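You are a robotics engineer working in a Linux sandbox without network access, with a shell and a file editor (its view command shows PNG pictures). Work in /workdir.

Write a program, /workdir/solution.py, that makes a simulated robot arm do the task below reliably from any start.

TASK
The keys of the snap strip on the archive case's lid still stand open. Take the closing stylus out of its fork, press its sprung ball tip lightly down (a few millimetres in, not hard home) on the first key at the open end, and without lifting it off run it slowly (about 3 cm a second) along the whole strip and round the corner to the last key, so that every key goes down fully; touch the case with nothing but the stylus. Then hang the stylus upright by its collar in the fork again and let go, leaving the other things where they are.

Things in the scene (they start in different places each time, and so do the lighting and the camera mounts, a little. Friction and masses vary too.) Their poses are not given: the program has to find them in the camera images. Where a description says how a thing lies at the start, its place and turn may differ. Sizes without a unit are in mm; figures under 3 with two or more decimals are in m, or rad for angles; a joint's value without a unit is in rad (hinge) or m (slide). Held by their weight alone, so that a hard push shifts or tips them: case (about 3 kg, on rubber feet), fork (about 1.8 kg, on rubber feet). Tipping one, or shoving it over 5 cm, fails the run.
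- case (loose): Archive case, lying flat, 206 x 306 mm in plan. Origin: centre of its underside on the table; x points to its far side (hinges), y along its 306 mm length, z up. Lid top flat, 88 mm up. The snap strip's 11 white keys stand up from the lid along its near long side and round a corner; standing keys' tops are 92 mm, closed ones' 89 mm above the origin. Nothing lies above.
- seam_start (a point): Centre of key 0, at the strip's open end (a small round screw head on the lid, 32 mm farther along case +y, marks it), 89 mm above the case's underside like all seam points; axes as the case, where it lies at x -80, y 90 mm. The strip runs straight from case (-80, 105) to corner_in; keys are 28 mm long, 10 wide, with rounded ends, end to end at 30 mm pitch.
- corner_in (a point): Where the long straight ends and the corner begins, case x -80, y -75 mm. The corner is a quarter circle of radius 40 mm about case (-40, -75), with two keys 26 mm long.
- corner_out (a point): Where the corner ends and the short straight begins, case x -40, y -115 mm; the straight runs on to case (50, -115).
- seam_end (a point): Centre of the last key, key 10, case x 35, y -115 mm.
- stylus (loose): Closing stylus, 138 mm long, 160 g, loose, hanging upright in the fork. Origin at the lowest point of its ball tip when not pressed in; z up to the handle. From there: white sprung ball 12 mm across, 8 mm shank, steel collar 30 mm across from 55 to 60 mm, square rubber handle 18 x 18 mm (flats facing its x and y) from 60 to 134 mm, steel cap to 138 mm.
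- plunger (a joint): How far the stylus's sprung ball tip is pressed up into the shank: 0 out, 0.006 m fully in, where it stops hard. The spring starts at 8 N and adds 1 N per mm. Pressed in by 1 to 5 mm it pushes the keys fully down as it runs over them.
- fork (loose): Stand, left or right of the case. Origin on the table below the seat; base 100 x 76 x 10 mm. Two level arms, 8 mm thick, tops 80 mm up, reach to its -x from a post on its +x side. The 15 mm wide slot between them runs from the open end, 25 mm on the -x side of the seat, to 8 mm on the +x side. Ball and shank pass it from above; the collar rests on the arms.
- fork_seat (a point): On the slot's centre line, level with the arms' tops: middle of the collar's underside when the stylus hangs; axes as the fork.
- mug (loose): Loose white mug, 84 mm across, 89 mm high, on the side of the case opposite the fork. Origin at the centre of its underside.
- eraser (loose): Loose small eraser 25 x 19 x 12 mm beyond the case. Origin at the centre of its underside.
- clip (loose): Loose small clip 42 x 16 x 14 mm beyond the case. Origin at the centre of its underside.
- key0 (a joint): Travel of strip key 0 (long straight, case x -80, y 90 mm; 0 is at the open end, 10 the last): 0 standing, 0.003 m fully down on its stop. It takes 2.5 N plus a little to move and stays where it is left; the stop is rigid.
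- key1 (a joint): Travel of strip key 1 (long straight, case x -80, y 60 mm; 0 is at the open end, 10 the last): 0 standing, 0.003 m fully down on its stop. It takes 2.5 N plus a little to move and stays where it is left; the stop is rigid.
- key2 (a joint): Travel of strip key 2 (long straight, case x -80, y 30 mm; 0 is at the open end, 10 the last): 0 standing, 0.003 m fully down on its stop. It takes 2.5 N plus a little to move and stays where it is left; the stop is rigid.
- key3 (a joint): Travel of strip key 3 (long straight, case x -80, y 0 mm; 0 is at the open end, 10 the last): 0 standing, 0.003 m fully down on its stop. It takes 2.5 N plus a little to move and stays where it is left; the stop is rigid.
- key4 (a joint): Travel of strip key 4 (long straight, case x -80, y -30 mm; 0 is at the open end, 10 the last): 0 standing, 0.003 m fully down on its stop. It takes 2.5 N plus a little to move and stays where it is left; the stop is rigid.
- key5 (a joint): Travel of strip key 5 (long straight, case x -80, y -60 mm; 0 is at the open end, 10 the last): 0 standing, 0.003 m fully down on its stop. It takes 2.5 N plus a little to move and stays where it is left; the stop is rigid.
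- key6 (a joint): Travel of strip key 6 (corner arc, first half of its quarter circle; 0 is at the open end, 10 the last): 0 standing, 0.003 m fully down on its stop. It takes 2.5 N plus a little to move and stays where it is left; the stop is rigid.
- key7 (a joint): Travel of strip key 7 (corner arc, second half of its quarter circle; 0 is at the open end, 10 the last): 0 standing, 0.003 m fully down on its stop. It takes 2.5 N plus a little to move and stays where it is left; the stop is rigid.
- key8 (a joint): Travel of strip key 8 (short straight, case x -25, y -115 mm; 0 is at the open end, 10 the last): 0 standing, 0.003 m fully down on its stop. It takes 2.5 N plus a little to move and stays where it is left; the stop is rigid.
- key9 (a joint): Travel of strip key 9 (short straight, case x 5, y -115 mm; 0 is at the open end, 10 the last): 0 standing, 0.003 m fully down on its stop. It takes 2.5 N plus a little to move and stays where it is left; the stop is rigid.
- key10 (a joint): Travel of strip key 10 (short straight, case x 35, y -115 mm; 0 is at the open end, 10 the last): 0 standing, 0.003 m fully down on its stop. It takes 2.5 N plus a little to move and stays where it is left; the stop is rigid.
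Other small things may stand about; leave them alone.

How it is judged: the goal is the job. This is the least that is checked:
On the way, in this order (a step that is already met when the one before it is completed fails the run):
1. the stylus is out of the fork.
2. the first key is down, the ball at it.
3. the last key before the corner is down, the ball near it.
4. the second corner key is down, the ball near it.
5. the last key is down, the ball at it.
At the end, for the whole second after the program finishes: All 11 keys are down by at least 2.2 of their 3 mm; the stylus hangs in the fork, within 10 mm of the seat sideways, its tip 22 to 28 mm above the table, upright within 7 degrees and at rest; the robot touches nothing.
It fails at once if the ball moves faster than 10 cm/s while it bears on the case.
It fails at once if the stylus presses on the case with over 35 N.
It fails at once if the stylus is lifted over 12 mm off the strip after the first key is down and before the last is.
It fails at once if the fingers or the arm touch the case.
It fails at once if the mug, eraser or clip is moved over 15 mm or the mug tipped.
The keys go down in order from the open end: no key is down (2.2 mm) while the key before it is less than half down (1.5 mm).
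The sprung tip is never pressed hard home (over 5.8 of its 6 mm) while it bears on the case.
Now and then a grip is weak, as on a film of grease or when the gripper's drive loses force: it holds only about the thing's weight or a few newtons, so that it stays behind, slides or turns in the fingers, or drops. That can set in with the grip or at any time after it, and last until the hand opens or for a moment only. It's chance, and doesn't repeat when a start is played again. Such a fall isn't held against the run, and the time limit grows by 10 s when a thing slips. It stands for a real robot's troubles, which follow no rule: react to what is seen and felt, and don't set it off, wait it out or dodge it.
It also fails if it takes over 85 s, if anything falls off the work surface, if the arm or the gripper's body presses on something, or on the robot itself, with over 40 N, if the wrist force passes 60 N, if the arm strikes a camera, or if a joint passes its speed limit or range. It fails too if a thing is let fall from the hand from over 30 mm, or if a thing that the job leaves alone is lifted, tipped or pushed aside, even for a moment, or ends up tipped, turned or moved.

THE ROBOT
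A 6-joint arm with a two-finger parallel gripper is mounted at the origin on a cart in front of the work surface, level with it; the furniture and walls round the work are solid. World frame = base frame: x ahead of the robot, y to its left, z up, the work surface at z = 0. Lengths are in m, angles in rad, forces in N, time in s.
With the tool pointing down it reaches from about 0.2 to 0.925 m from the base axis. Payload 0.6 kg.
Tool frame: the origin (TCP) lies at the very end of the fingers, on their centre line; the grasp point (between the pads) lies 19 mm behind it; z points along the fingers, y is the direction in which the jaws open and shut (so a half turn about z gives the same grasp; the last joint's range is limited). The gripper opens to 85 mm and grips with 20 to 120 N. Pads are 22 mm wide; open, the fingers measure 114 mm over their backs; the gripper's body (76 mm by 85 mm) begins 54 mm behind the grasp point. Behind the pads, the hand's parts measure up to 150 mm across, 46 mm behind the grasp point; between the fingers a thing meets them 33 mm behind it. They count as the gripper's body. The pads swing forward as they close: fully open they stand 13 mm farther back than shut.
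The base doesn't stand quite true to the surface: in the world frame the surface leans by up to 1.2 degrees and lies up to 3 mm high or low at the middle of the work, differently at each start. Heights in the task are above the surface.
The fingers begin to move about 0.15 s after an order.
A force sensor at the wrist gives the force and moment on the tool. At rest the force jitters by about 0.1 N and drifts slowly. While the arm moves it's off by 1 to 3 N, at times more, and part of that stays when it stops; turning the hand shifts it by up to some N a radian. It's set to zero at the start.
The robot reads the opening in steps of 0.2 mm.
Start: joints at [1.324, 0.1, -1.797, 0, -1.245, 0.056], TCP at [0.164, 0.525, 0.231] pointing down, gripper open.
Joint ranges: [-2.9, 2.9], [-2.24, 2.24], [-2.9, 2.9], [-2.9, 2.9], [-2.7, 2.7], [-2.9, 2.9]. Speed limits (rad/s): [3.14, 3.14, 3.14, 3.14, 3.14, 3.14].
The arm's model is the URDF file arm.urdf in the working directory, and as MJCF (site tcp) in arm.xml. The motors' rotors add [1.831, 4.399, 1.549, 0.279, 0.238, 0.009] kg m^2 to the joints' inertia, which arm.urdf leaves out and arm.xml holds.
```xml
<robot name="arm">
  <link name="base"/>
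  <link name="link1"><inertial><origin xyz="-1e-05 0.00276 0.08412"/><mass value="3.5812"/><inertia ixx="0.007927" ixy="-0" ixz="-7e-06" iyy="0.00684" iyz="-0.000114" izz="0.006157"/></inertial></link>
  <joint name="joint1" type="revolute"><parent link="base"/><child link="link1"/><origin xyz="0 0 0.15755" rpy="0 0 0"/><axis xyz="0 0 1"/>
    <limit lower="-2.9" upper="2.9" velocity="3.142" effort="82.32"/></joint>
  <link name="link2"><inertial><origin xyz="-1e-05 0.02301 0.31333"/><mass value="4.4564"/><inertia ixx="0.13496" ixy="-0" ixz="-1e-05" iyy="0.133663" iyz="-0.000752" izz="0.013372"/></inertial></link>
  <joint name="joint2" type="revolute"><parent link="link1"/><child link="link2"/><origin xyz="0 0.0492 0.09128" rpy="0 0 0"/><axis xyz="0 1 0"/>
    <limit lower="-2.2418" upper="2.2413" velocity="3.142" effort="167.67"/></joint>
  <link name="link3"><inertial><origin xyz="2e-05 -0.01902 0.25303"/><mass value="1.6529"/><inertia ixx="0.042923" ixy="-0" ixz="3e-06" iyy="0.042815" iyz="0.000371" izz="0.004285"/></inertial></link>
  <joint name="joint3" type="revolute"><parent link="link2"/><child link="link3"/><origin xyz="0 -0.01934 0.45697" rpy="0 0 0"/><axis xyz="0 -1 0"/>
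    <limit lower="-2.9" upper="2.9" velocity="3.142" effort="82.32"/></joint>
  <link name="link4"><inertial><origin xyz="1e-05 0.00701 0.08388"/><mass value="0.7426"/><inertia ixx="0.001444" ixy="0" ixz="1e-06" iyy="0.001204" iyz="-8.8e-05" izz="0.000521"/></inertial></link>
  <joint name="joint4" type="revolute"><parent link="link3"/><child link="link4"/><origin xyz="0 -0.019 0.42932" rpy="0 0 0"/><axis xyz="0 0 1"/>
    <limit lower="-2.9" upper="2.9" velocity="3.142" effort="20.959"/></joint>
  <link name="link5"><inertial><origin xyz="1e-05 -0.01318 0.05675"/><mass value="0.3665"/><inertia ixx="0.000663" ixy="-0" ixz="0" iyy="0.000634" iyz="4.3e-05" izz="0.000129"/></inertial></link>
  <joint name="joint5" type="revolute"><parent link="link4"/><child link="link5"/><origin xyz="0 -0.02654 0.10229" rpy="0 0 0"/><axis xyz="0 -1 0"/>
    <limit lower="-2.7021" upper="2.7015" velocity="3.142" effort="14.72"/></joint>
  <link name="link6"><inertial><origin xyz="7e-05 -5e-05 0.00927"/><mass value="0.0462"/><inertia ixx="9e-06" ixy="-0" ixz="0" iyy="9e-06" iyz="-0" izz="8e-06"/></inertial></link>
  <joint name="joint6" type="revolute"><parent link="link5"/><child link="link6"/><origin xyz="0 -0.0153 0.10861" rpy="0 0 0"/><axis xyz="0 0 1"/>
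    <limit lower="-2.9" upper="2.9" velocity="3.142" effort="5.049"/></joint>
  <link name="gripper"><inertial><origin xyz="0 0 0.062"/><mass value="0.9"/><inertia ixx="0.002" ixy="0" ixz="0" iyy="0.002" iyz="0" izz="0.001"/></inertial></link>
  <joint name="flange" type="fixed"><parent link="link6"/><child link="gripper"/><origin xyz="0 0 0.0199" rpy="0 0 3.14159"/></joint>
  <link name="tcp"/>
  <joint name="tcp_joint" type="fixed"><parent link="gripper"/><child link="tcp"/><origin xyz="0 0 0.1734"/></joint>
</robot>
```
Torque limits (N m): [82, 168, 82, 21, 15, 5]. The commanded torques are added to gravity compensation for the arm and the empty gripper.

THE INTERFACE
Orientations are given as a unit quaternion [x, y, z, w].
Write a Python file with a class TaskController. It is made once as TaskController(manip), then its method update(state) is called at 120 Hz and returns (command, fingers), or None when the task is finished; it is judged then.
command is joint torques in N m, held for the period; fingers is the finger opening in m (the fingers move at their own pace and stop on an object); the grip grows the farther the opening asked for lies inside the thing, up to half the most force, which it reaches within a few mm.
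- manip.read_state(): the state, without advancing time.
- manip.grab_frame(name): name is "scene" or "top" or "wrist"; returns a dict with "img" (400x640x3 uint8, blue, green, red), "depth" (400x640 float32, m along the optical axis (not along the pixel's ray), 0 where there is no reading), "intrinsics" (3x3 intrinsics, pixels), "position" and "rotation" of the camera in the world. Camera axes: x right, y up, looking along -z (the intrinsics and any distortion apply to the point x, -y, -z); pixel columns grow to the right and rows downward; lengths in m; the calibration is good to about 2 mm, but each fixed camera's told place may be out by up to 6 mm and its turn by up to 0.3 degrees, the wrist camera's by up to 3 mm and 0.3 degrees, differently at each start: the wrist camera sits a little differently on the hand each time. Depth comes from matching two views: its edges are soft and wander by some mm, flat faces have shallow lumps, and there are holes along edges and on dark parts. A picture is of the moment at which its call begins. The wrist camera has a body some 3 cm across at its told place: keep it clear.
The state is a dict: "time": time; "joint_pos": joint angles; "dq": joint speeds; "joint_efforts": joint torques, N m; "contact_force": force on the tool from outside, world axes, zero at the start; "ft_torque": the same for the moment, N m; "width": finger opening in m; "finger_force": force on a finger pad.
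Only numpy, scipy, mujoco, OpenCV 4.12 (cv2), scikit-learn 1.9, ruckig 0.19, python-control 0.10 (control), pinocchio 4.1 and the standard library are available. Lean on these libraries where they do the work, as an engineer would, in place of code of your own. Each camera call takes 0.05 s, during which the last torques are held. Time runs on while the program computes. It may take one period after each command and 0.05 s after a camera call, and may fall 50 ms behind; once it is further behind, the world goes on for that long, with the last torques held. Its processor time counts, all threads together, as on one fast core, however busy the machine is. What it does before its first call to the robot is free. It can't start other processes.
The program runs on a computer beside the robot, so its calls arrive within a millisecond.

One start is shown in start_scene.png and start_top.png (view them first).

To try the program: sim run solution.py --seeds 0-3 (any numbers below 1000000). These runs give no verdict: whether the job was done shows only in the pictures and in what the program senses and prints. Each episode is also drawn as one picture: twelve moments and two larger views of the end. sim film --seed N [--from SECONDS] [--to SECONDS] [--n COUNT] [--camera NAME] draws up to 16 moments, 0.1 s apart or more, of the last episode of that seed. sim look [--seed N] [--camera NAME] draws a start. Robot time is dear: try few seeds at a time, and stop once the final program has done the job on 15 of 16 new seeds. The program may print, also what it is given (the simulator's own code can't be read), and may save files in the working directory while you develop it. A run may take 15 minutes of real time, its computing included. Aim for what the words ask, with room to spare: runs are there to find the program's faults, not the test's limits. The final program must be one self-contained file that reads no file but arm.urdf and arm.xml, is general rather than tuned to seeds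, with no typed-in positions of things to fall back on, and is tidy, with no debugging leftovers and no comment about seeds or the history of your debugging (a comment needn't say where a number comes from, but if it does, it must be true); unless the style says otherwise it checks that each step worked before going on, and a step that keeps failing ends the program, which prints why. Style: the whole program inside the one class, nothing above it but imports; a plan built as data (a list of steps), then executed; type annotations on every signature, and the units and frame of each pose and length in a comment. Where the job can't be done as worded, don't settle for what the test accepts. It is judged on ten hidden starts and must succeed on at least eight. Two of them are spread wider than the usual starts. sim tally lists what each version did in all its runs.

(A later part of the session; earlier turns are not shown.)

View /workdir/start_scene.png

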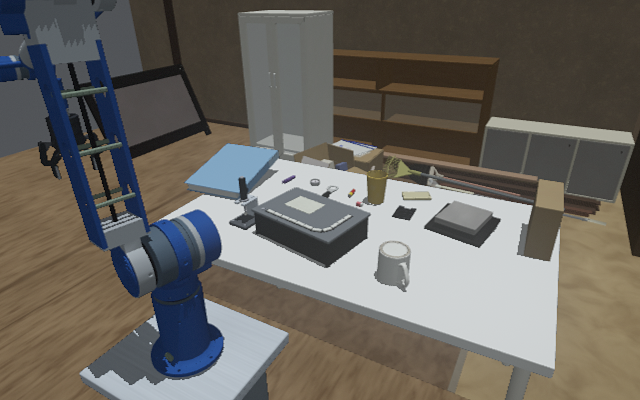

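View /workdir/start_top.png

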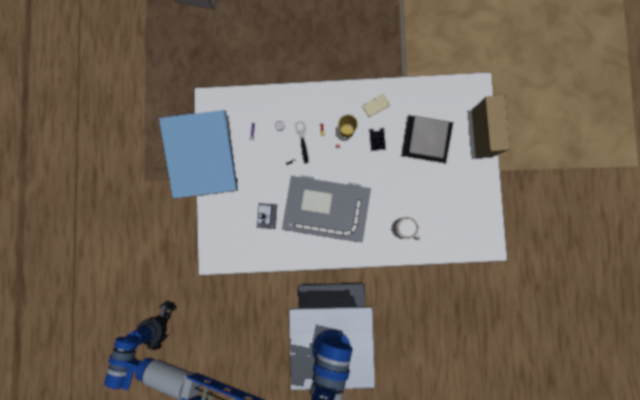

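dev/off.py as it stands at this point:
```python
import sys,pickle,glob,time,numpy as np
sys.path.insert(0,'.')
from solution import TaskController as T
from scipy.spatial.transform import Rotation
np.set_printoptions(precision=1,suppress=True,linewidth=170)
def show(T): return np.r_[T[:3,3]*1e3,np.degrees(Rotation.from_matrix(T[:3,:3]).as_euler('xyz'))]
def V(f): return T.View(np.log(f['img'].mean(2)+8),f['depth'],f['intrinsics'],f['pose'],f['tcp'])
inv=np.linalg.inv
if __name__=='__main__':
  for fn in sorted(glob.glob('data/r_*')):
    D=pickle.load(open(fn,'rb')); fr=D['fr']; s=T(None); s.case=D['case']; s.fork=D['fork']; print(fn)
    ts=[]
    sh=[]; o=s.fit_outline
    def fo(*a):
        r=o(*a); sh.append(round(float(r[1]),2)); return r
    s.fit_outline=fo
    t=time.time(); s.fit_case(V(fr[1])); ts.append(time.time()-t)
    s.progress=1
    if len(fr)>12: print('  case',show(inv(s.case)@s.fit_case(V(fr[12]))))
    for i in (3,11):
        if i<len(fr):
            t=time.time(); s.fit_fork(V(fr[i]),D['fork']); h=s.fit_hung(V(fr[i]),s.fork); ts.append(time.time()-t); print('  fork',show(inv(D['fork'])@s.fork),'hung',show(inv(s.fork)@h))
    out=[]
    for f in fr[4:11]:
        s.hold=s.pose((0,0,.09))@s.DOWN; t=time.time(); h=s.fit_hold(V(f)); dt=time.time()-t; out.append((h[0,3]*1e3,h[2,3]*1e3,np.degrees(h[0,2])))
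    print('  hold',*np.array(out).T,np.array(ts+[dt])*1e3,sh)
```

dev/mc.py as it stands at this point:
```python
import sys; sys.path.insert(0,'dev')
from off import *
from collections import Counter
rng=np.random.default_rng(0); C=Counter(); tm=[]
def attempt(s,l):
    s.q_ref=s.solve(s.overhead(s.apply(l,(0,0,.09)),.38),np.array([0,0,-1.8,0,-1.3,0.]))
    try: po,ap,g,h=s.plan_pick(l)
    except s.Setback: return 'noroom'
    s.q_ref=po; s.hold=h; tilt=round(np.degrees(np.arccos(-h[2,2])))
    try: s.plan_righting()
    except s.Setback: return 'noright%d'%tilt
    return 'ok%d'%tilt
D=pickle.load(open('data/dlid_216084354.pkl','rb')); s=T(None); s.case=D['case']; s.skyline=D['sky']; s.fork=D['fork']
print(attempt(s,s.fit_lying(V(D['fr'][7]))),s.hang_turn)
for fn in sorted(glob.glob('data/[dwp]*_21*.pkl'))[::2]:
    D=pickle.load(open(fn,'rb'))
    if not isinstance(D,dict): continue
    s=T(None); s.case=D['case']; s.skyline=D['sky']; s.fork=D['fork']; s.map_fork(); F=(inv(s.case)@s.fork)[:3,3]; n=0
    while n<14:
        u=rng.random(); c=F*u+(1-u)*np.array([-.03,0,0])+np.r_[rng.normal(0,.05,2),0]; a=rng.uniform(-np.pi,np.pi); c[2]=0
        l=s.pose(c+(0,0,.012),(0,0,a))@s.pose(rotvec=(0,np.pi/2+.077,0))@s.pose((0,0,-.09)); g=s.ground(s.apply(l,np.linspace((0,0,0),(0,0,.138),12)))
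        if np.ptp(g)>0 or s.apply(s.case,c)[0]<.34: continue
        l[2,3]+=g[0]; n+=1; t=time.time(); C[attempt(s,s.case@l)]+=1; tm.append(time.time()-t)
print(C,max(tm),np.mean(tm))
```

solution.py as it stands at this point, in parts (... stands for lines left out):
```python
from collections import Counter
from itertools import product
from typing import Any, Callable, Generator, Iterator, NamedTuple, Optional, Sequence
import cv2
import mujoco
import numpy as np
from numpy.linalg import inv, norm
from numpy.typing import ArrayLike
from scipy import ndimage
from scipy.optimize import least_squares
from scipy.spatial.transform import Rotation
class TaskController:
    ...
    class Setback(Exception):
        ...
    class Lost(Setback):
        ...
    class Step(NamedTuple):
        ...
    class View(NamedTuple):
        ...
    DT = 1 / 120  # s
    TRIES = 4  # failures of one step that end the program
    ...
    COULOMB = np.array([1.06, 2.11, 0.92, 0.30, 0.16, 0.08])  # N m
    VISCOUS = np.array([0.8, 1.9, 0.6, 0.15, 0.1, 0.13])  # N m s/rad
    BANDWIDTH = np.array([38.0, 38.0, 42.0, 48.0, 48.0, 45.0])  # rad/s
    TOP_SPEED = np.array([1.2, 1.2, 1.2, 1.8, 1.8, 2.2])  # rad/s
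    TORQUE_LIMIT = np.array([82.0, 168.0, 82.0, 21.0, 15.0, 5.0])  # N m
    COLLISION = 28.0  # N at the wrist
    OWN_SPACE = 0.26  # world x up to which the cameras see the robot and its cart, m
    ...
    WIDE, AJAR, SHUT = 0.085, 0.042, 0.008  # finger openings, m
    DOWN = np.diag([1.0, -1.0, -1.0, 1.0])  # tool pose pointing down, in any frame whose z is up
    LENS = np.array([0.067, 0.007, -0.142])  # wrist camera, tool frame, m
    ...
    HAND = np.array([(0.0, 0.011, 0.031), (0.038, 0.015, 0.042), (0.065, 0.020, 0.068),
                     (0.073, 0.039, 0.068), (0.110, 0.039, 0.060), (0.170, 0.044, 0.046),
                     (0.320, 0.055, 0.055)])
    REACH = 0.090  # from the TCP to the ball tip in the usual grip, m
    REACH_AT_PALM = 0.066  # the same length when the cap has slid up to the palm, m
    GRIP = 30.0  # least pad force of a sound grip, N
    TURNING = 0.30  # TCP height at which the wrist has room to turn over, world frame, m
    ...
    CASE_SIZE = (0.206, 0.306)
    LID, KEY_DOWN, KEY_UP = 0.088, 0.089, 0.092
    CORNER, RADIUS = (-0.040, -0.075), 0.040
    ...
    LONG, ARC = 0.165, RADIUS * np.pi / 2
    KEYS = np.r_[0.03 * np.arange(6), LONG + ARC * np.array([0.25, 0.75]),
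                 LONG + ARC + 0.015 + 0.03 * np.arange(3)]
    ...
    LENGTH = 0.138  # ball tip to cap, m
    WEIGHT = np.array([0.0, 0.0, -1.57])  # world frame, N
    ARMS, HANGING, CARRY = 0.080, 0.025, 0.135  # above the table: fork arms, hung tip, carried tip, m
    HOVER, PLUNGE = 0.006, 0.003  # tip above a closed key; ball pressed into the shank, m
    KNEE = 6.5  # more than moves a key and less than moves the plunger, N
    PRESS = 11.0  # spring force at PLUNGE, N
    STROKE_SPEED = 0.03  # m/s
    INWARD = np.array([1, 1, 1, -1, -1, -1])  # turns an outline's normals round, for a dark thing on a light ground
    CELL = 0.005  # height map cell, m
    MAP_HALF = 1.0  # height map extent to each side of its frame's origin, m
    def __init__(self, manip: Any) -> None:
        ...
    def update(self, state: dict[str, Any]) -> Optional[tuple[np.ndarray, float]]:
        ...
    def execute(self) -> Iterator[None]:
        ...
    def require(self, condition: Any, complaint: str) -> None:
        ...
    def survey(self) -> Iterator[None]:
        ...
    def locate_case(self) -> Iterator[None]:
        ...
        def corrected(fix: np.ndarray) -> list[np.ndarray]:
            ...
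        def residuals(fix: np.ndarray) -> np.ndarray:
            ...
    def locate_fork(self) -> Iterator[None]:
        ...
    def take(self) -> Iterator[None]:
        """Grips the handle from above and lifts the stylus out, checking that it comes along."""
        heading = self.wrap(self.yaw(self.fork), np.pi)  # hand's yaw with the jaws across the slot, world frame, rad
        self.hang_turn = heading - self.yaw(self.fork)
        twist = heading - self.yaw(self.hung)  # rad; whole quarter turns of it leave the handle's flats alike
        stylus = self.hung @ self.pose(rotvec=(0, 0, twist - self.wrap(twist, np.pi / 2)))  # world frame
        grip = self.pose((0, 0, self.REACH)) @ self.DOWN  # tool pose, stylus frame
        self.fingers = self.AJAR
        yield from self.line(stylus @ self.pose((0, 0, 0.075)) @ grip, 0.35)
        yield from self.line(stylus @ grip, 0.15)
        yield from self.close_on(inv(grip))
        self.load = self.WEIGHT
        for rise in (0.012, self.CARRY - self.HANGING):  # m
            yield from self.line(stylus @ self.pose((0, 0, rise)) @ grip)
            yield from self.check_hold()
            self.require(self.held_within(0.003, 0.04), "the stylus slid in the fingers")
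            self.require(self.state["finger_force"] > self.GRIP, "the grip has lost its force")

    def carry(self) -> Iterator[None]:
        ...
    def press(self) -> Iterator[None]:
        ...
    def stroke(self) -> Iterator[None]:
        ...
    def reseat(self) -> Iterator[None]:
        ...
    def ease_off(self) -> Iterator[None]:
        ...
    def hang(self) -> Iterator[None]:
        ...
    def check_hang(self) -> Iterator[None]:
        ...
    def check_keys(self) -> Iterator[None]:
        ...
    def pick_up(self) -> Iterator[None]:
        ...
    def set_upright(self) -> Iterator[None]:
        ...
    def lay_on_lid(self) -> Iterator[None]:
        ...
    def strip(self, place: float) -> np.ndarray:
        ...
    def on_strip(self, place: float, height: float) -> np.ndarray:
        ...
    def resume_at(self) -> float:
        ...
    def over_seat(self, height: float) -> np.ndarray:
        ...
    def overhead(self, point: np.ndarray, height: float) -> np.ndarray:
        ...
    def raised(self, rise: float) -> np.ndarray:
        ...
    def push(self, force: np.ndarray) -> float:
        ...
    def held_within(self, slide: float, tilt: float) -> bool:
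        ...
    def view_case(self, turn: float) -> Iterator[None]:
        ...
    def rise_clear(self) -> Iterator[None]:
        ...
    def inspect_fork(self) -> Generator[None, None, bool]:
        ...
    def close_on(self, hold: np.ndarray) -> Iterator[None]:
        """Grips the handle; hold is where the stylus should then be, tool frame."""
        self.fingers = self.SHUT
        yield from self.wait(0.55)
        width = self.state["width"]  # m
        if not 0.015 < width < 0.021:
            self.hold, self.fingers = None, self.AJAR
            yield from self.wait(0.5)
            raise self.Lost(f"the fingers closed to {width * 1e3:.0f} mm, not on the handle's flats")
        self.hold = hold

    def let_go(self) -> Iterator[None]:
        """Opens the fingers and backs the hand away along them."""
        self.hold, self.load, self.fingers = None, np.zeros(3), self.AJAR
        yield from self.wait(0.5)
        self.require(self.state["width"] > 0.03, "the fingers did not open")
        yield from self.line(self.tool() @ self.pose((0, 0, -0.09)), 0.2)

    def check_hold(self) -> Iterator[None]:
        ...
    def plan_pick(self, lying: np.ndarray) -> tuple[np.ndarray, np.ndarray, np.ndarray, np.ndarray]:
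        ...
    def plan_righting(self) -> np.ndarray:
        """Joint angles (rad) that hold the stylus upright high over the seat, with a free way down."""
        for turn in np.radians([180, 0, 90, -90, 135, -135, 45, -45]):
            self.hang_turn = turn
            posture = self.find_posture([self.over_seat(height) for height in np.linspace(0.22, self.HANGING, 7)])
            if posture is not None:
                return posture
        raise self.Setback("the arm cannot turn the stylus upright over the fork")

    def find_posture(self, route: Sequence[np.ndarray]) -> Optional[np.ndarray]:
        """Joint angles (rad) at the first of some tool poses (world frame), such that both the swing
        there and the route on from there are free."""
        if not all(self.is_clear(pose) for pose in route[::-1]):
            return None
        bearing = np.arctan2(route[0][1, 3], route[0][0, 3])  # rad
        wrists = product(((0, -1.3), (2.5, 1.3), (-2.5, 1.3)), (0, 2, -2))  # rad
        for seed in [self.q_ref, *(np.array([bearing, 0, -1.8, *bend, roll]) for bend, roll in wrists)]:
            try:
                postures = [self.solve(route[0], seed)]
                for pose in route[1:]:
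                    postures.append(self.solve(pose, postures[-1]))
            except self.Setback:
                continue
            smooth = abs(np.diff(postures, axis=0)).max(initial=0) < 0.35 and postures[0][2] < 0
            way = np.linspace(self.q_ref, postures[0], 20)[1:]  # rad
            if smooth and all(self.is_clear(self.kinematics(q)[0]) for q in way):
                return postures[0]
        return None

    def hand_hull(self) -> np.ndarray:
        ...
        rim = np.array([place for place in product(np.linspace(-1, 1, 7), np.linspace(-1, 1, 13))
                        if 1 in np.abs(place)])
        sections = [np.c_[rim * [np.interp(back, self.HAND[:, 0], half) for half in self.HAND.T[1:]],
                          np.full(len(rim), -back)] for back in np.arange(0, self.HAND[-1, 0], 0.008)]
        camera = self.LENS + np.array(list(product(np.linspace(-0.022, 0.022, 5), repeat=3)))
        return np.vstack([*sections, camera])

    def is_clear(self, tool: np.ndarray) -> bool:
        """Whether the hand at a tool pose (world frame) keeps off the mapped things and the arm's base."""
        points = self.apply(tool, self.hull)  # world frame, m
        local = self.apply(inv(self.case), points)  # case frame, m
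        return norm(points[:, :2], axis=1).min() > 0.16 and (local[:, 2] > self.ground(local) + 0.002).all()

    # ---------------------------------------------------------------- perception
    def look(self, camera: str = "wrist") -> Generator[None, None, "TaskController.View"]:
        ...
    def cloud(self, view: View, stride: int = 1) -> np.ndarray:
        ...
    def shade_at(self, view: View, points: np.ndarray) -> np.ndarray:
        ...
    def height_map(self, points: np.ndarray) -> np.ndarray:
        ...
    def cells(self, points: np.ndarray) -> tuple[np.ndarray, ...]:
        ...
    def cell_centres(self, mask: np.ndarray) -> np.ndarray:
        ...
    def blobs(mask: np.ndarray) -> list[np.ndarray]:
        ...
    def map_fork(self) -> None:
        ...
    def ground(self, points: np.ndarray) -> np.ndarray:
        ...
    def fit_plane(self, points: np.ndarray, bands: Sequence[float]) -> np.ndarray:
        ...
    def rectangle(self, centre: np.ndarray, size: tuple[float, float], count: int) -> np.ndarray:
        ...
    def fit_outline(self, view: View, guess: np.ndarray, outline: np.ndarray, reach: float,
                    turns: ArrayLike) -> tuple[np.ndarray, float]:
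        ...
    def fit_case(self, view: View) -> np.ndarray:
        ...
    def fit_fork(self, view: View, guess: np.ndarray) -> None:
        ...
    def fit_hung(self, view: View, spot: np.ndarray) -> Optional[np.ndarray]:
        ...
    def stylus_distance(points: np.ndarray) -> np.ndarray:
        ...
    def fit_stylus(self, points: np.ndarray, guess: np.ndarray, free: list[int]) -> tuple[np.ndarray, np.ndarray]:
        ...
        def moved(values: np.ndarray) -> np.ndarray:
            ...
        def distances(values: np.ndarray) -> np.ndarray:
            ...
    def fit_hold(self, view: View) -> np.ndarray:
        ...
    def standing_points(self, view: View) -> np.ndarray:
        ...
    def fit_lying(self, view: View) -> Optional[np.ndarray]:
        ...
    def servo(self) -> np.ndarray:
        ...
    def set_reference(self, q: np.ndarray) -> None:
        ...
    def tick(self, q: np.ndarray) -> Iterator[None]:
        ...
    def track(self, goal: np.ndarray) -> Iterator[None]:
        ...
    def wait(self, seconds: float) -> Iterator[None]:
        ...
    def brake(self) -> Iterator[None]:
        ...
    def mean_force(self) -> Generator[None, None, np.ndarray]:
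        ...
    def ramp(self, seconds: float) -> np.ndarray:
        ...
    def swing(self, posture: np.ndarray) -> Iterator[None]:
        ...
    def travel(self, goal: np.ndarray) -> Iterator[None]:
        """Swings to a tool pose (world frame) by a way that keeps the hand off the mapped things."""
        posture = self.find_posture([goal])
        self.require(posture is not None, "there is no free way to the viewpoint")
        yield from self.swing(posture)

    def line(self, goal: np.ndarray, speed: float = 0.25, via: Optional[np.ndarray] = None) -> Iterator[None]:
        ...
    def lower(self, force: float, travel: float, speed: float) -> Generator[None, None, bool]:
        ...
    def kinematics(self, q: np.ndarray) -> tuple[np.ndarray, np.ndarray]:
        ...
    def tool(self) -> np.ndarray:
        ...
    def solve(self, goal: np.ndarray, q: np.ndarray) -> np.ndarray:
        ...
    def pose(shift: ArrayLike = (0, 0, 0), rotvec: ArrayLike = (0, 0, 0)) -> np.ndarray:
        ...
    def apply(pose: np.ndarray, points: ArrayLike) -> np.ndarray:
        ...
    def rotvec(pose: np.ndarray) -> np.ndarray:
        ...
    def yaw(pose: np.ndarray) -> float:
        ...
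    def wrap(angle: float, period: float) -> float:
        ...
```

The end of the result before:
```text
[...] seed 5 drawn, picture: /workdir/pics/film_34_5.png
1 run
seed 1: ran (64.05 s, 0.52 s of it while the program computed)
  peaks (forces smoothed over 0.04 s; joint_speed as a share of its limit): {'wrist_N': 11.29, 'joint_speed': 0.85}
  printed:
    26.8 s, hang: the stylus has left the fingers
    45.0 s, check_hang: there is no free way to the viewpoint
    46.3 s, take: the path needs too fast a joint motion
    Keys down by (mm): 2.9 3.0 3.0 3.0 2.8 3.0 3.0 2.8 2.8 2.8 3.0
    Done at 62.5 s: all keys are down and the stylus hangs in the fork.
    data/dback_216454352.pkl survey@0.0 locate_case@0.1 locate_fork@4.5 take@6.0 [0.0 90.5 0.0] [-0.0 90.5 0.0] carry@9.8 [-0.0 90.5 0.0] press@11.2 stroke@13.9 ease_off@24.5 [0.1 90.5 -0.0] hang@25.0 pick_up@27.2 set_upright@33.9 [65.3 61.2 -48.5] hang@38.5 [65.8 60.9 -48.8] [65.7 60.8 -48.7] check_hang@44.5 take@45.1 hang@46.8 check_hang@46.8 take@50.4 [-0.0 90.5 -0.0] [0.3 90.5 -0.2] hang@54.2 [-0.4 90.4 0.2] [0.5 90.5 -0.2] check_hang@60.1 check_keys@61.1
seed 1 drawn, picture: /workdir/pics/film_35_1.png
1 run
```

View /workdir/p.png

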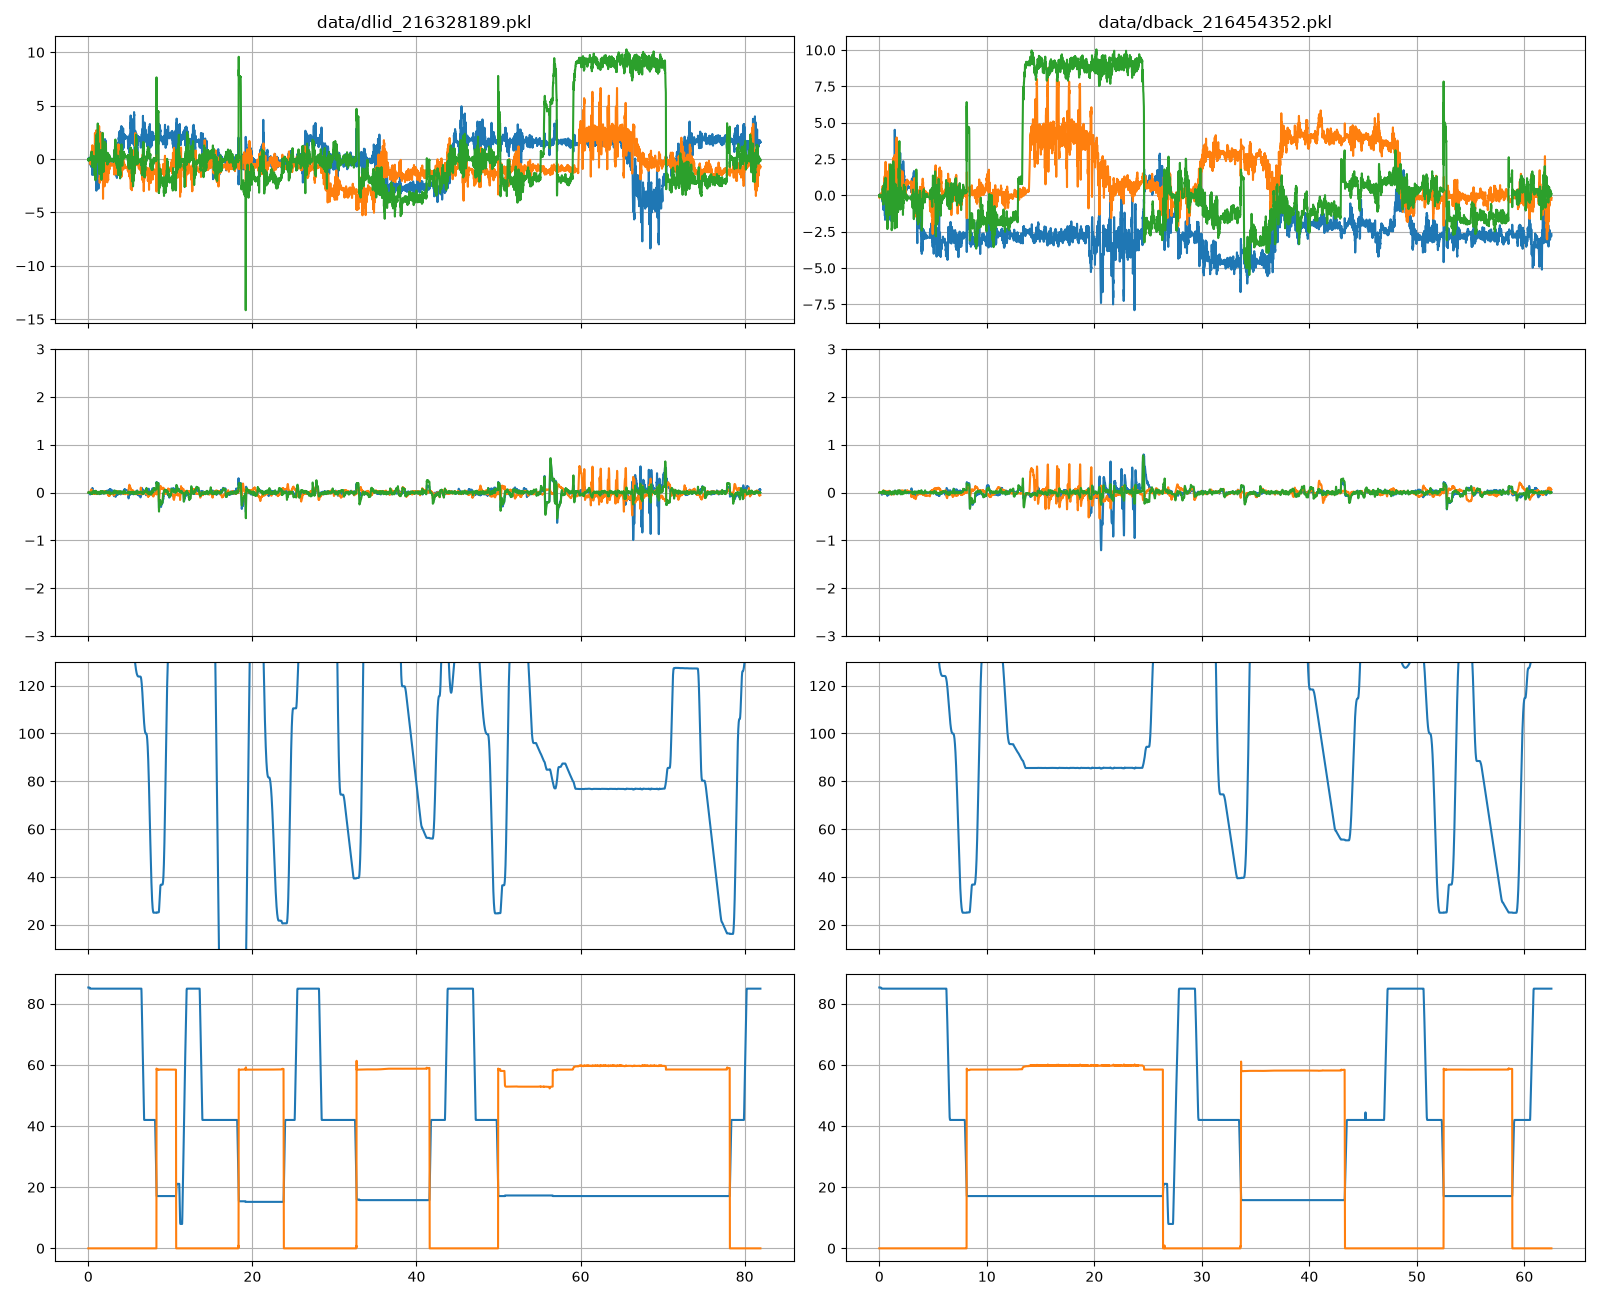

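```bash
cd /workdir; cat > dev/a10.py <<'E'
import sys; sys.path.insert(0,'dev')
from off import *
np.set_printoptions(precision=2)
D=pickle.load(open('data/dback_216454352.pkl','rb')); s=T(None); s.case=D['case']; s.skyline=D['sky']; s.fork=D['fork']; L=D['log']
q=L[np.searchsorted(L[:,0],45.0),7:13]; print(q,s.kinematics(q)[0][:3,2:].T)
g=s.solve(s.overhead(s.fork[:3,3],.37),np.array([0.5,0,-1.8,0,-1.3,0.]));print(g)
for r in (0,.06,.12):
    q1=s.solve(s.pose((0,0,r))@s.kinematics(q)[0],q); P=[s.apply(s.kinematics(x)[0],s.hull) for x in np.linspace(q1,g,10)]
    print(r,np.array([p[:,2].min() for p in P]),np.array([np.linalg.norm(p[:,:2],axis=1).min() for p in P]))
E
python dev/a10.py
```

```text
[ 0.94 -0.67 -2.66 -0.93 -0.79 -1.7 ] [[ 0.74  0.04 -0.67]
 [ 0.36  0.18  0.22]]
[ 0.56 -0.22 -2.1   0.   -1.25  0.56]
0 [0.21 0.21 0.2  0.2  0.2  0.2  0.21 0.21 0.22 0.23] [0.15 0.17 0.2  0.21 0.22 0.24 0.27 0.31 0.32 0.34]
0.06 [0.27 0.26 0.25 0.24 0.24 0.23 0.23 0.23 0.23 0.23] [0.15 0.17 0.2  0.21 0.22 0.24 0.27 0.3  0.32 0.34]
0.12 [0.33 0.31 0.29 0.28 0.27 0.26 0.25 0.24 0.23 0.23] [0.15 0.17 0.2  0.21 0.22 0.24 0.27 0.31 0.33 0.34]
```

```bash
cd /workdir; python - <<'E'
s=open('solution.py').read()
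def rep(a,b):
    global s
    assert s.count(a)==1,a
    s=s.replace(a,b)
rep('''            posture = self.find_posture([self.over_seat(height) for height in np.linspace(0.22, self.HANGING, 7)])
''','''            route = [self.over_seat(height) for height in np.linspace(0.22, self.HANGING, 7)]
            route += [route[-1] @ self.pose((0, 0, -back)) for back in np.linspace(0.03, self.BACK_OFF, 3)]
            posture = self.find_posture(route)
''')
rep("high over the seat, with a free way down.","high over the seat, with a free way down and back.")
rep("self.pose((0, 0, -0.09)), 0.2)","self.pose((0, 0, -self.BACK_OFF)), 0.2)")
rep('''    TURNING = ''','''    BACK_OFF = 0.09  # retreat along the fingers after letting go, m
    TURNING = ''')
rep("def find_posture(self, route: Sequence[np.ndarray]) ->","def find_posture(self, route: Sequence[np.ndarray], floor: float = 0.0) ->")
rep('''        there and the route on from there are free."""''','''        there, which stays over floor (m above the table), and the route on from there are free."""''')
rep("self.is_clear(self.kinematics(q)[0]) for q in way","self.is_clear(self.kinematics(q)[0], floor) for q in way")
rep('''    def is_clear(self, tool: np.ndarray) -> bool:
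        """Whether the hand at a tool pose (world frame) keeps off the mapped things and the arm's base."""''','''    def is_clear(self, tool: np.ndarray, floor: float = 0.0) -> bool:
        """Whether the hand at a tool pose (world frame) keeps off the mapped things and the arm's base,
        and over floor (m above the table)."""''')
rep('''        return norm(points[:, :2], axis=1).min() > 0.16 and (local[:, 2] > self.ground(local) + 0.002).all()''',
'''        lowest = np.maximum(self.ground(local), floor) + 0.002  # m
        return norm(points[:, :2], axis=1).min() > 0.16 and (local[:, 2] > lowest).all()''')
rep('''by a way that keeps the hand off the mapped things."""
        posture = self.find_posture([goal])
        self.require(posture is not None, "there is no free way to the viewpoint")''','''by a way that passes over the hanging stylus and all else."""
        posture = self.find_posture([goal], self.HANGING + self.LENGTH + 0.01)
        self.require(posture is not None, "the hand has no free way to where it is needed")''')
rep("yield from self.line(stylus @ self.pose((0, 0, 0.075)) @ grip, 0.35)","yield from self.travel(stylus @ self.pose((0, 0, 0.075)) @ grip)")
rep("if not 0.015 < width","if not 0.013 < width")
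open('solution.py','w').write(s)
E
OMP_NUM_THREADS=1 python dev/mc.py; python dev/mk.py dback hang 1.2 0 0.4;  sim run dev/t_dback.py --seeds 1; sed -n 420,720p solution.py
```

```text
noright94 -0.7853981633974483
Counter({'ok49': 76, 'ok63': 13, 'noroom': 8, 'ok94': 6, 'noright112': 6, 'noright111': 4, 'ok77': 4, 'noright94': 4, 'ok50': 3, 'ok64': 1, 'ok78': 1}) 0.32292604446411133 0.04253855773380825
seed 1: ran (42.72 s, 0.46 s of it while the program computed)
  peaks (forces smoothed over 0.04 s; joint_speed as a share of its limit): {'wrist_N': 11.17, 'joint_speed': 0.65}
  printed:
    8.7 s, take: the stylus slid in the fingers
    Keys down by (mm): 3.0 3.1 3.0 3.0 2.9 3.2 3.1 2.9 3.0 2.9 3.0
    Done at 41.2 s: all keys are down and the stylus hangs in the fork.
    data/dback_216628049.pkl survey@0.0 locate_case@0.1 locate_fork@4.5 take@6.1 [0.9 102.2 -0.6] hang@8.8 [0.3 101.9 -0.4] check_hang@10.6 take@11.7 [0.1 90.6 -0.1] [-0.2 90.5 0.0] carry@15.3 [-0.4 90.5 0.1] press@16.7 stroke@19.4 ease_off@30.0 [-0.4 90.6 0.1] hang@30.5 [-0.4 90.5 0.1] [0.8 90.6 -0.5] check_hang@38.8 check_keys@39.8
seed 1 drawn, picture: /workdir/pics/film_36_1.png
1 run
        yield from self.line(self.pose(0.06 * self.case[:3, 2]) @ over_lid, 0.35)
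        yield from self.line(over_lid, 0.09)
        self.tare = yield from self.mean_force()
        yield from self.lower(1.5, 0.009, 0.01)
        yield from self.let_go()
        self.lost_at = self.tool()[:3, 3]

    # ---------------------------------------------------------------- parts of steps

    def strip(self, place: float) -> np.ndarray:
        """Pose of a closed key's top at a place along the strip (m), case frame; the stroke runs along its -y."""
        angle = np.clip((place - self.LONG) / self.RADIUS, 0, np.pi / 2)
        x = self.CORNER[0] - self.RADIUS * np.cos(angle) + max(0, place - self.LONG - self.ARC)
        y = self.CORNER[1] - self.RADIUS * np.sin(angle) + max(0, self.LONG - place)
        return self.pose((x, y, self.KEY_DOWN), (0, 0, angle))

    def on_strip(self, place: float, height: float) -> np.ndarray:
        """Tool pose, world frame, with the tip at a height (m) over a place (m) on the strip.
        The jaws turn with the corner so that the keys' drag bears on the pads' faces."""
        share = np.clip((place - self.LONG + 0.01) / (self.ARC + 0.02), 0, 1)
        turn = np.pi / 2 * share * share * (3 - 2 * share)
        return self.case @ self.pose(self.strip(place)[:3, 3] + (0, 0, height), (0, 0, turn)) @ inv(self.hold)

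    def resume_at(self) -> float:
        """Centre of the last key the ball has passed, m along the strip."""
        return self.KEYS[self.KEYS <= self.progress][-1]

    def over_seat(self, height: float) -> np.ndarray:
        """Tool pose, world frame, with the upright stylus over the seat, its tip at a height (m) over the table."""
        return self.fork @ self.pose((0, 0, height), (0, 0, self.hang_turn)) @ inv(self.hold)

    def overhead(self, point: np.ndarray, height: float) -> np.ndarray:
        """Tool pose, world frame, with the wrist camera at a height (m) right over a world point (m)."""
        return self.pose((point[0], point[1], height)) @ self.DOWN @ self.pose(-self.LENS)

    def raised(self, rise: float) -> np.ndarray:
        """The commanded tool pose, world frame, moved by rise (m) along the table's normal."""
        return self.pose(rise * self.case[:3, 2]) @ self.kinematics(self.q_ref)[0]

    def push(self, force: np.ndarray) -> float:
        """Upward contact force (N) in a wrist reading (world frame, N)."""
        return (force - self.tare) @ self.case[:3, 2]

    def held_within(self, slide: float, tilt: float) -> bool:
        """Whether the stylus is within slide (m) and tilt (rad) of the usual grip."""
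        return abs(self.hold[2, 3] - self.REACH) < slide and abs(self.hold[0, 2]) < tilt

    def view_case(self, turn: float) -> Iterator[None]:
        """Brings the wrist camera over the strip with the hand at a yaw (rad, case frame)."""
        self.fingers = self.WIDE
        spot = self.pose((-0.008, 0.01, 0.39), (0, 0, turn))  # camera place, case frame, m
        yield from self.swing(self.solve(self.case @ spot @ self.DOWN @ self.pose(-self.LENS), self.q_ref))

    def rise_clear(self) -> Iterator[None]:
        """Raises the hand, if need be, until it can pass over the hanging stylus."""
        yield from self.line(self.raised(max(0.22 - self.tool()[2, 3], 0)), 0.35)

    def inspect_fork(self) -> Generator[None, None, bool]:
        """Looks down on the fork, updates its pose and tells whether the stylus hangs in it."""
        yield from self.rise_clear()
        self.fingers = self.WIDE
        yield from self.travel(self.overhead(self.fork[:3, 3], 0.37))
        view = yield from self.look()
        self.fit_fork(view, self.fork)
        hung = self.fit_hung(view, self.fork)
        if hung is not None:
            self.hung = hung
        return hung is not None

    def close_on(self, hold: np.ndarray) -> Iterator[None]:
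        """Grips the handle; hold is where the stylus should then be, tool frame."""
        self.fingers = self.SHUT
        yield from self.wait(0.55)
        width = self.state["width"]  # m
        if not 0.013 < width < 0.021:
            self.hold, self.fingers = None, self.AJAR
            yield from self.wait(0.5)
            raise self.Lost(f"the fingers closed to {width * 1e3:.0f} mm, not on the handle's flats")
        self.hold = hold

    def let_go(self) -> Iterator[None]:
        """Opens the fingers and backs the hand away along them."""
        self.hold, self.load, self.fingers = None, np.zeros(3), self.AJAR
        yield from self.wait(0.5)
        self.require(self.state["width"] > 0.03, "the fingers did not open")
        yield from self.line(self.tool() @ self.pose((0, 0, -self.BACK_OFF)), 0.2)

    def check_hold(self) -> Iterator[None]:
        """Measures where the stylus is in the hand."""
        self.hold = self.fit_hold((yield from self.look()))

    def plan_pick(self, lying: np.ndarray) -> tuple[np.ndarray, np.ndarray, np.ndarray, np.ndarray]:
        """For a lying stylus (world frame): joint angles (rad) high over it, the tool poses just over
        and at the grasp (world frame), and the stylus's pose in that grasp (tool frame)."""
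        up = self.case[:3, 2]
        skews = (0, 0.25, -0.25)  # off the stylus's bearing, rad
        slants = (0.8, 0.55, 0.3, 0.0, -0.3)  # off the vertical towards the cap, rad
        reaches = (0.090, 0.076, 0.110)  # from the ball tip, m
        for skew, slant, reach in product(skews, slants, reaches):
            towards_ball = np.arctan2(-lying[1, 2], -lying[0, 2]) + skew - self.yaw(self.case)  # rad
            grasp = self.case @ self.pose(rotvec=(0, 0, towards_ball)) @ self.DOWN @ self.pose(rotvec=(0, slant, 0))
            grasp[:3, 3] = self.apply(lying, (0, 0, reach)) + 0.002 * up
            route = [self.pose(rise * up) @ grasp for rise in np.linspace(self.TURNING - grasp[2, 3], 0, 9)]
            posture = self.find_posture(route)
            if posture is not None:
                tilt = np.arccos(-lying[:3, 2] @ grasp[:3, 2])  # of the stylus from the tool's axis, rad
                hold = self.pose(rotvec=(0, tilt, 0)) @ self.pose((0, 0, reach)) @ self.DOWN
                return posture, self.pose(0.035 * up) @ grasp, grasp, hold
        raise self.Setback("the hand has no room to reach the dropped stylus")

    def plan_righting(self) -> np.ndarray:
        """Joint angles (rad) that hold the stylus upright high over the seat, with a free way down and back."""
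        for turn in np.radians([180, 0, 90, -90, 135, -135, 45, -45]):
            self.hang_turn = turn
            route = [self.over_seat(height) for height in np.linspace(0.22, self.HANGING, 7)]
            route += [route[-1] @ self.pose((0, 0, -back)) for back in np.linspace(0.03, self.BACK_OFF, 3)]
            posture = self.find_posture(route)
            if posture is not None:
                return posture
        raise self.Setback("the arm cannot turn the stylus upright over the fork")

    def find_posture(self, route: Sequence[np.ndarray], floor: float = 0.0) -> Optional[np.ndarray]:
        """Joint angles (rad) at the first of some tool poses (world frame), such that both the swing
        there, which stays over floor (m above the table), and the route on from there are free."""
        if not all(self.is_clear(pose) for pose in route[::-1]):
            return None
        bearing = np.arctan2(route[0][1, 3], route[0][0, 3])  # rad
        wrists = product(((0, -1.3), (2.5, 1.3), (-2.5, 1.3)), (0, 2, -2))  # rad
        for seed in [self.q_ref, *(np.array([bearing, 0, -1.8, *bend, roll]) for bend, roll in wrists)]:
            try:
                postures = [self.solve(route[0], seed)]
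                for pose in route[1:]:
                    postures.append(self.solve(pose, postures[-1]))
            except self.Setback:
                continue
            smooth = abs(np.diff(postures, axis=0)).max(initial=0) < 0.35 and postures[0][2] < 0
            way = np.linspace(self.q_ref, postures[0], 20)[1:]  # rad
            if smooth and all(self.is_clear(self.kinematics(q)[0], floor) for q in way):
                return postures[0]
        return None

    def hand_hull(self) -> np.ndarray:
        """Points (tool frame, m) that cover the hand, the wrist and the wrist camera closely."""
        rim = np.array([place for place in product(np.linspace(-1, 1, 7), np.linspace(-1, 1, 13))
                        if 1 in np.abs(place)])
        sections = [np.c_[rim * [np.interp(back, self.HAND[:, 0], half) for half in self.HAND.T[1:]],
                          np.full(len(rim), -back)] for back in np.arange(0, self.HAND[-1, 0], 0.008)]
        camera = self.LENS + np.array(list(product(np.linspace(-0.022, 0.022, 5), repeat=3)))
        return np.vstack([*sections, camera])

    def is_clear(self, tool: np.ndarray, floor: float = 0.0) -> bool:
        """Whether the hand at a tool pose (world frame) keeps off the mapped things and the arm's base,
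        and over floor (m above the table)."""
        points = self.apply(tool, self.hull)  # world frame, m
        local = self.apply(inv(self.case), points)  # case frame, m
        lowest = np.maximum(self.ground(local), floor) + 0.002  # m
        return norm(points[:, :2], axis=1).min() > 0.16 and (local[:, 2] > lowest).all()

    # ---------------------------------------------------------------- perception

    def look(self, camera: str = "wrist") -> Generator[None, None, "TaskController.View"]:
        """Takes a picture with the arm at rest."""
        yield from self.wait(0.12)
        self.resting = True
        yield
        self.resting = False
        frame = self.manip.grab_frame(camera)
        pose = self.pose(frame["position"], Rotation.from_quat(frame["rotation"]).as_rotvec()) @ self.DOWN
        if camera == "wrist":
            pose = pose @ self.camera_fix
        return self.View(np.log(frame["img"].mean(2) + 8), frame["depth"], frame["intrinsics"], pose, self.tool())

    def cloud(self, view: View, stride: int = 1) -> np.ndarray:
        """The depth readings as points, world frame, m."""
        depth = view.depth[::stride, ::stride]
        rows, columns = np.nonzero(depth)
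        rays = np.c_[columns * stride, rows * stride, np.ones(len(rows))] @ inv(view.intrinsics).T
        return self.apply(view.camera, rays * depth[rows, columns, None])

    def shade_at(self, view: View, points: np.ndarray) -> np.ndarray:
        """Log brightness where world points (m) appear; NaN outside the picture."""
        pixels = self.apply(inv(view.camera), points.reshape(-1, 3)) @ view.intrinsics.T
        where = (pixels[:, 1::-1] / pixels[:, 2:]).T
        return ndimage.map_coordinates(view.shade, where, order=1, cval=np.nan).reshape(points.shape[:-1])

    def height_map(self, points: np.ndarray) -> np.ndarray:
        """Greatest height (m) of the points (m) in each cell, in the points' own frame."""
        heights = np.zeros([round(2 * self.MAP_HALF / self.CELL)] * 2, np.float32)
        points = points[(abs(points[:, :2]) < self.MAP_HALF - self.CELL).all(1)]
        np.maximum.at(heights, self.cells(points), points[:, 2])
        return heights

    def cells(self, points: np.ndarray) -> tuple[np.ndarray, ...]:
        """Map indices of points (m, the map's frame)."""
        inside = np.clip(points[:, :2], -self.MAP_HALF, self.MAP_HALF - 2 * self.CELL)
        return tuple(np.int32((inside + self.MAP_HALF) / self.CELL).T)

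    def cell_centres(self, mask: np.ndarray) -> np.ndarray:
        """Places (m, the map's frame) of the marked cells."""
        return (np.argwhere(mask) + 0.5) * self.CELL - self.MAP_HALF

    @staticmethod
    def blobs(mask: np.ndarray) -> list[np.ndarray]:
        count, labels = cv2.connectedComponents(np.uint8(mask))
        return [labels == label for label in range(1, count)]

    def map_fork(self) -> None:
        """Redraws the fork in the height map, without the stylus."""
        places = self.cell_centres(np.ones(self.skyline.shape))  # case frame, m
        x, y, _ = self.apply(inv(self.fork) @ self.case, np.c_[places, np.zeros(len(places))]).T  # fork frame, m
        self.skyline.flat[(abs(x - 0.005) < 0.055) & (abs(y) < 0.042)] = 0.010
        self.skyline.flat[(abs(x - 0.008) < 0.037) & (abs(y) < 0.026)] = self.ARMS

    def ground(self, points: np.ndarray) -> np.ndarray:
        """Height (m) of what stood at, or within a cell or two of, some points (case frame, m)."""
        rows, columns = self.cells(points)
        near = [np.take(self.skyline, (rows + i) * self.skyline.shape[1] + columns + j, mode="clip")
                for i, j in product((-1, 0, 1), repeat=2)]
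        heights = np.max(near, axis=0)
        on_case = (abs(points[:, :2]) < np.array(self.CASE_SIZE) / 2 + 0.006).all(1)
        return np.where(on_case, self.LID, np.where(heights > 0.009, heights, 0))

    def fit_plane(self, points: np.ndarray, bands: Sequence[float]) -> np.ndarray:
        """Pose of a nearly level plane in its points' frame, keeping ever narrower bands (m) of them."""
        self.require(len(points) > 500, "too little of the table is in sight")
        design, keep = np.c_[points[:, :2], np.ones(len(points))], np.ones(len(points), bool)
        for band in (*bands, bands[-1]):
            slope_x, slope_y, height = fit = np.linalg.lstsq(design[keep], points[keep, 2], rcond=None)[0]
            keep = abs(points[:, 2] - design @ fit) < band
        return self.pose((0, 0, height), (slope_y, -slope_x, 0))

    def rectangle(self, centre: np.ndarray, size: tuple[float, float], count: int) -> np.ndarray:
        """Edge points (m) and outward normals, side by side, of a rectangle (m) at a pose, in that pose's frame."""
        normals = np.repeat([[1, 0, 0], [-1, 0, 0], [0, 1, 0], [0, -1, 0]], count, axis=0)
        along = np.tile(np.linspace(-0.33, 0.33, count), 4)[:, None] * normals[:, [1, 0, 2]]
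        return np.c_[self.apply(centre, (normals / 2 + along) * (*size, 0)), normals @ centre[:3, :3].T]

    def fit_outline(self, view: View, guess: np.ndarray, outline: np.ndarray, reach: float,
                    turns: ArrayLike) -> tuple[np.ndarray, float]:
        """Shifts (by up to reach, m) and turns (rad) a pose (world frame) in its plane until the picture
        darkens along each normal of its outline. Returns it, and the share of edges found."""
        points, normals = outline[:, :3], outline[:, 3:]
        grid = np.arange(-reach, reach + 1e-6, 0.001)
        shifts = np.array(list(product(grid, grid, [0])))  # m
        scores = []
        for turn in turns:
            turned, edges = guess @ self.pose(rotvec=(0, 0, turn)), points + shifts[:, None]
            bright, dark = (self.shade_at(view, self.apply(turned, edges + side * normals)) for side in (-0.001, 0.001))
            scores.append(np.nan_to_num(np.clip(bright - dark, -0.5, 0.5)).mean(1))
        turn, shift = np.unravel_index(np.argmax(scores), np.shape(scores))
        pose = guess @ self.pose(rotvec=(0, 0, turns[turn])) @ self.pose(shifts[shift])

        across = np.linspace(-0.002, 0.002, 21)  # m
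        # Unknowns: shift in x and y, turn, and a growth of the whole outline that takes up blur.
        design = np.c_[normals[:, :2], np.cross(points, normals)[:, 2], np.ones(len(points))]
        for _ in range(2):
            profiles = self.shade_at(view, self.apply(pose, points[:, None] + across[:, None] * normals[:, None]))
            falls = np.nan_to_num(-np.diff(profiles)).clip(0)
            found = falls.sum(1) > 0.2
            offsets = falls**2 @ (across[1:] + across[:-1]) / 2 / ((falls**2).sum(1) + 1e-12)  # m
            errors = np.zeros(len(points))  # m
            for _ in range(5):
                weights = found / np.sqrt(1 + (errors / 4e-4) ** 2)
                fit = np.linalg.lstsq(design * weights[:, None], offsets * weights, rcond=None)[0]
                errors = design @ fit - offsets
            pose = pose @ self.pose((*fit[:2], 0), (0, 0, fit[2]))
        return pose, np.mean(found & (abs(errors) < 8e-4))

    def fit_case(self, view: View) -> np.ndarray:
        """Case pose, world frame: height and lean from the lid and table, place from the straights' keys."""
        points = self.apply(inv(self.case), self.cloud(view, 3))  # case frame, m
        points[(abs(points[:, :2] - (0.015, 0.02)) < (0.07, 0.115)).all(1), 2] -= self.LID
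        points = points[(abs(points) < (0.35, 0.35, 0.02)).all(1)]
        level = self.case @ self.fit_plane(points, (0.006, 0.003, 0.002))
        standing = self.pose((0, 0, self.KEY_UP - self.KEY_DOWN))  # top of an open key, key frame
        keys = np.vstack([self.rectangle(self.strip(place), (0.010, 0.025), 3) if place < self.progress
                          else self.rectangle(self.strip(place) @ standing, (0.010, 0.028), 3)
                          for place in np.delete(self.KEYS, [6, 7])])  # a closed key's rounded ends are sunk
        case, share = self.fit_outline(view, level, keys, 0.02, np.radians(np.linspace(-4.5, 4.5, 7)))
        self.require(share > 0.45, "the keys are not where the lid should have them")
        return case

    def fit_fork(self, view: View, guess: np.ndarray) -> None:
        """Updates the fork's pose from the dark outline of its base, starting at a guess (world frame)."""
        base = self.rectangle(self.pose((0.005, 0, 0.010)), (0.100, 0.076), 12)  # fork frame, m
        fork, share = self.fit_outline(view, guess, base * self.INWARD, 0.008, np.radians(np.arange(-14, 15, 2)))
        self.require(share > 0.5, "the fork's base is not in sight")
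        self.fork = fork

    def fit_hung(self, view: View, spot: np.ndarray) -> Optional[np.ndarray]:
        """Pose (world frame) of a stylus that hangs near a spot on the table (world frame), if one does."""
        points = self.apply(inv(spot), self.cloud(view))  # spot frame, m
        at_cap_height = abs(points[:, 2] - self.HANGING - self.LENGTH + 0.001) < 0.005
        cap = points[at_cap_height & (norm(points[:, :2], axis=1) < 0.05)]
        if len(cap) < 200:
            return None
        guess = spot @ self.pose((*np.median(cap[:, :2], axis=0), self.HANGING))
        handle = self.rectangle(self.pose((0, 0, 0.132)), (0.018, 0.018), 6)  # stylus frame, m
        return self.fit_outline(view, guess, handle * self.INWARD, 0.002, np.radians(np.arange(-45, 45, 5)))[0]

    @staticmethod
```

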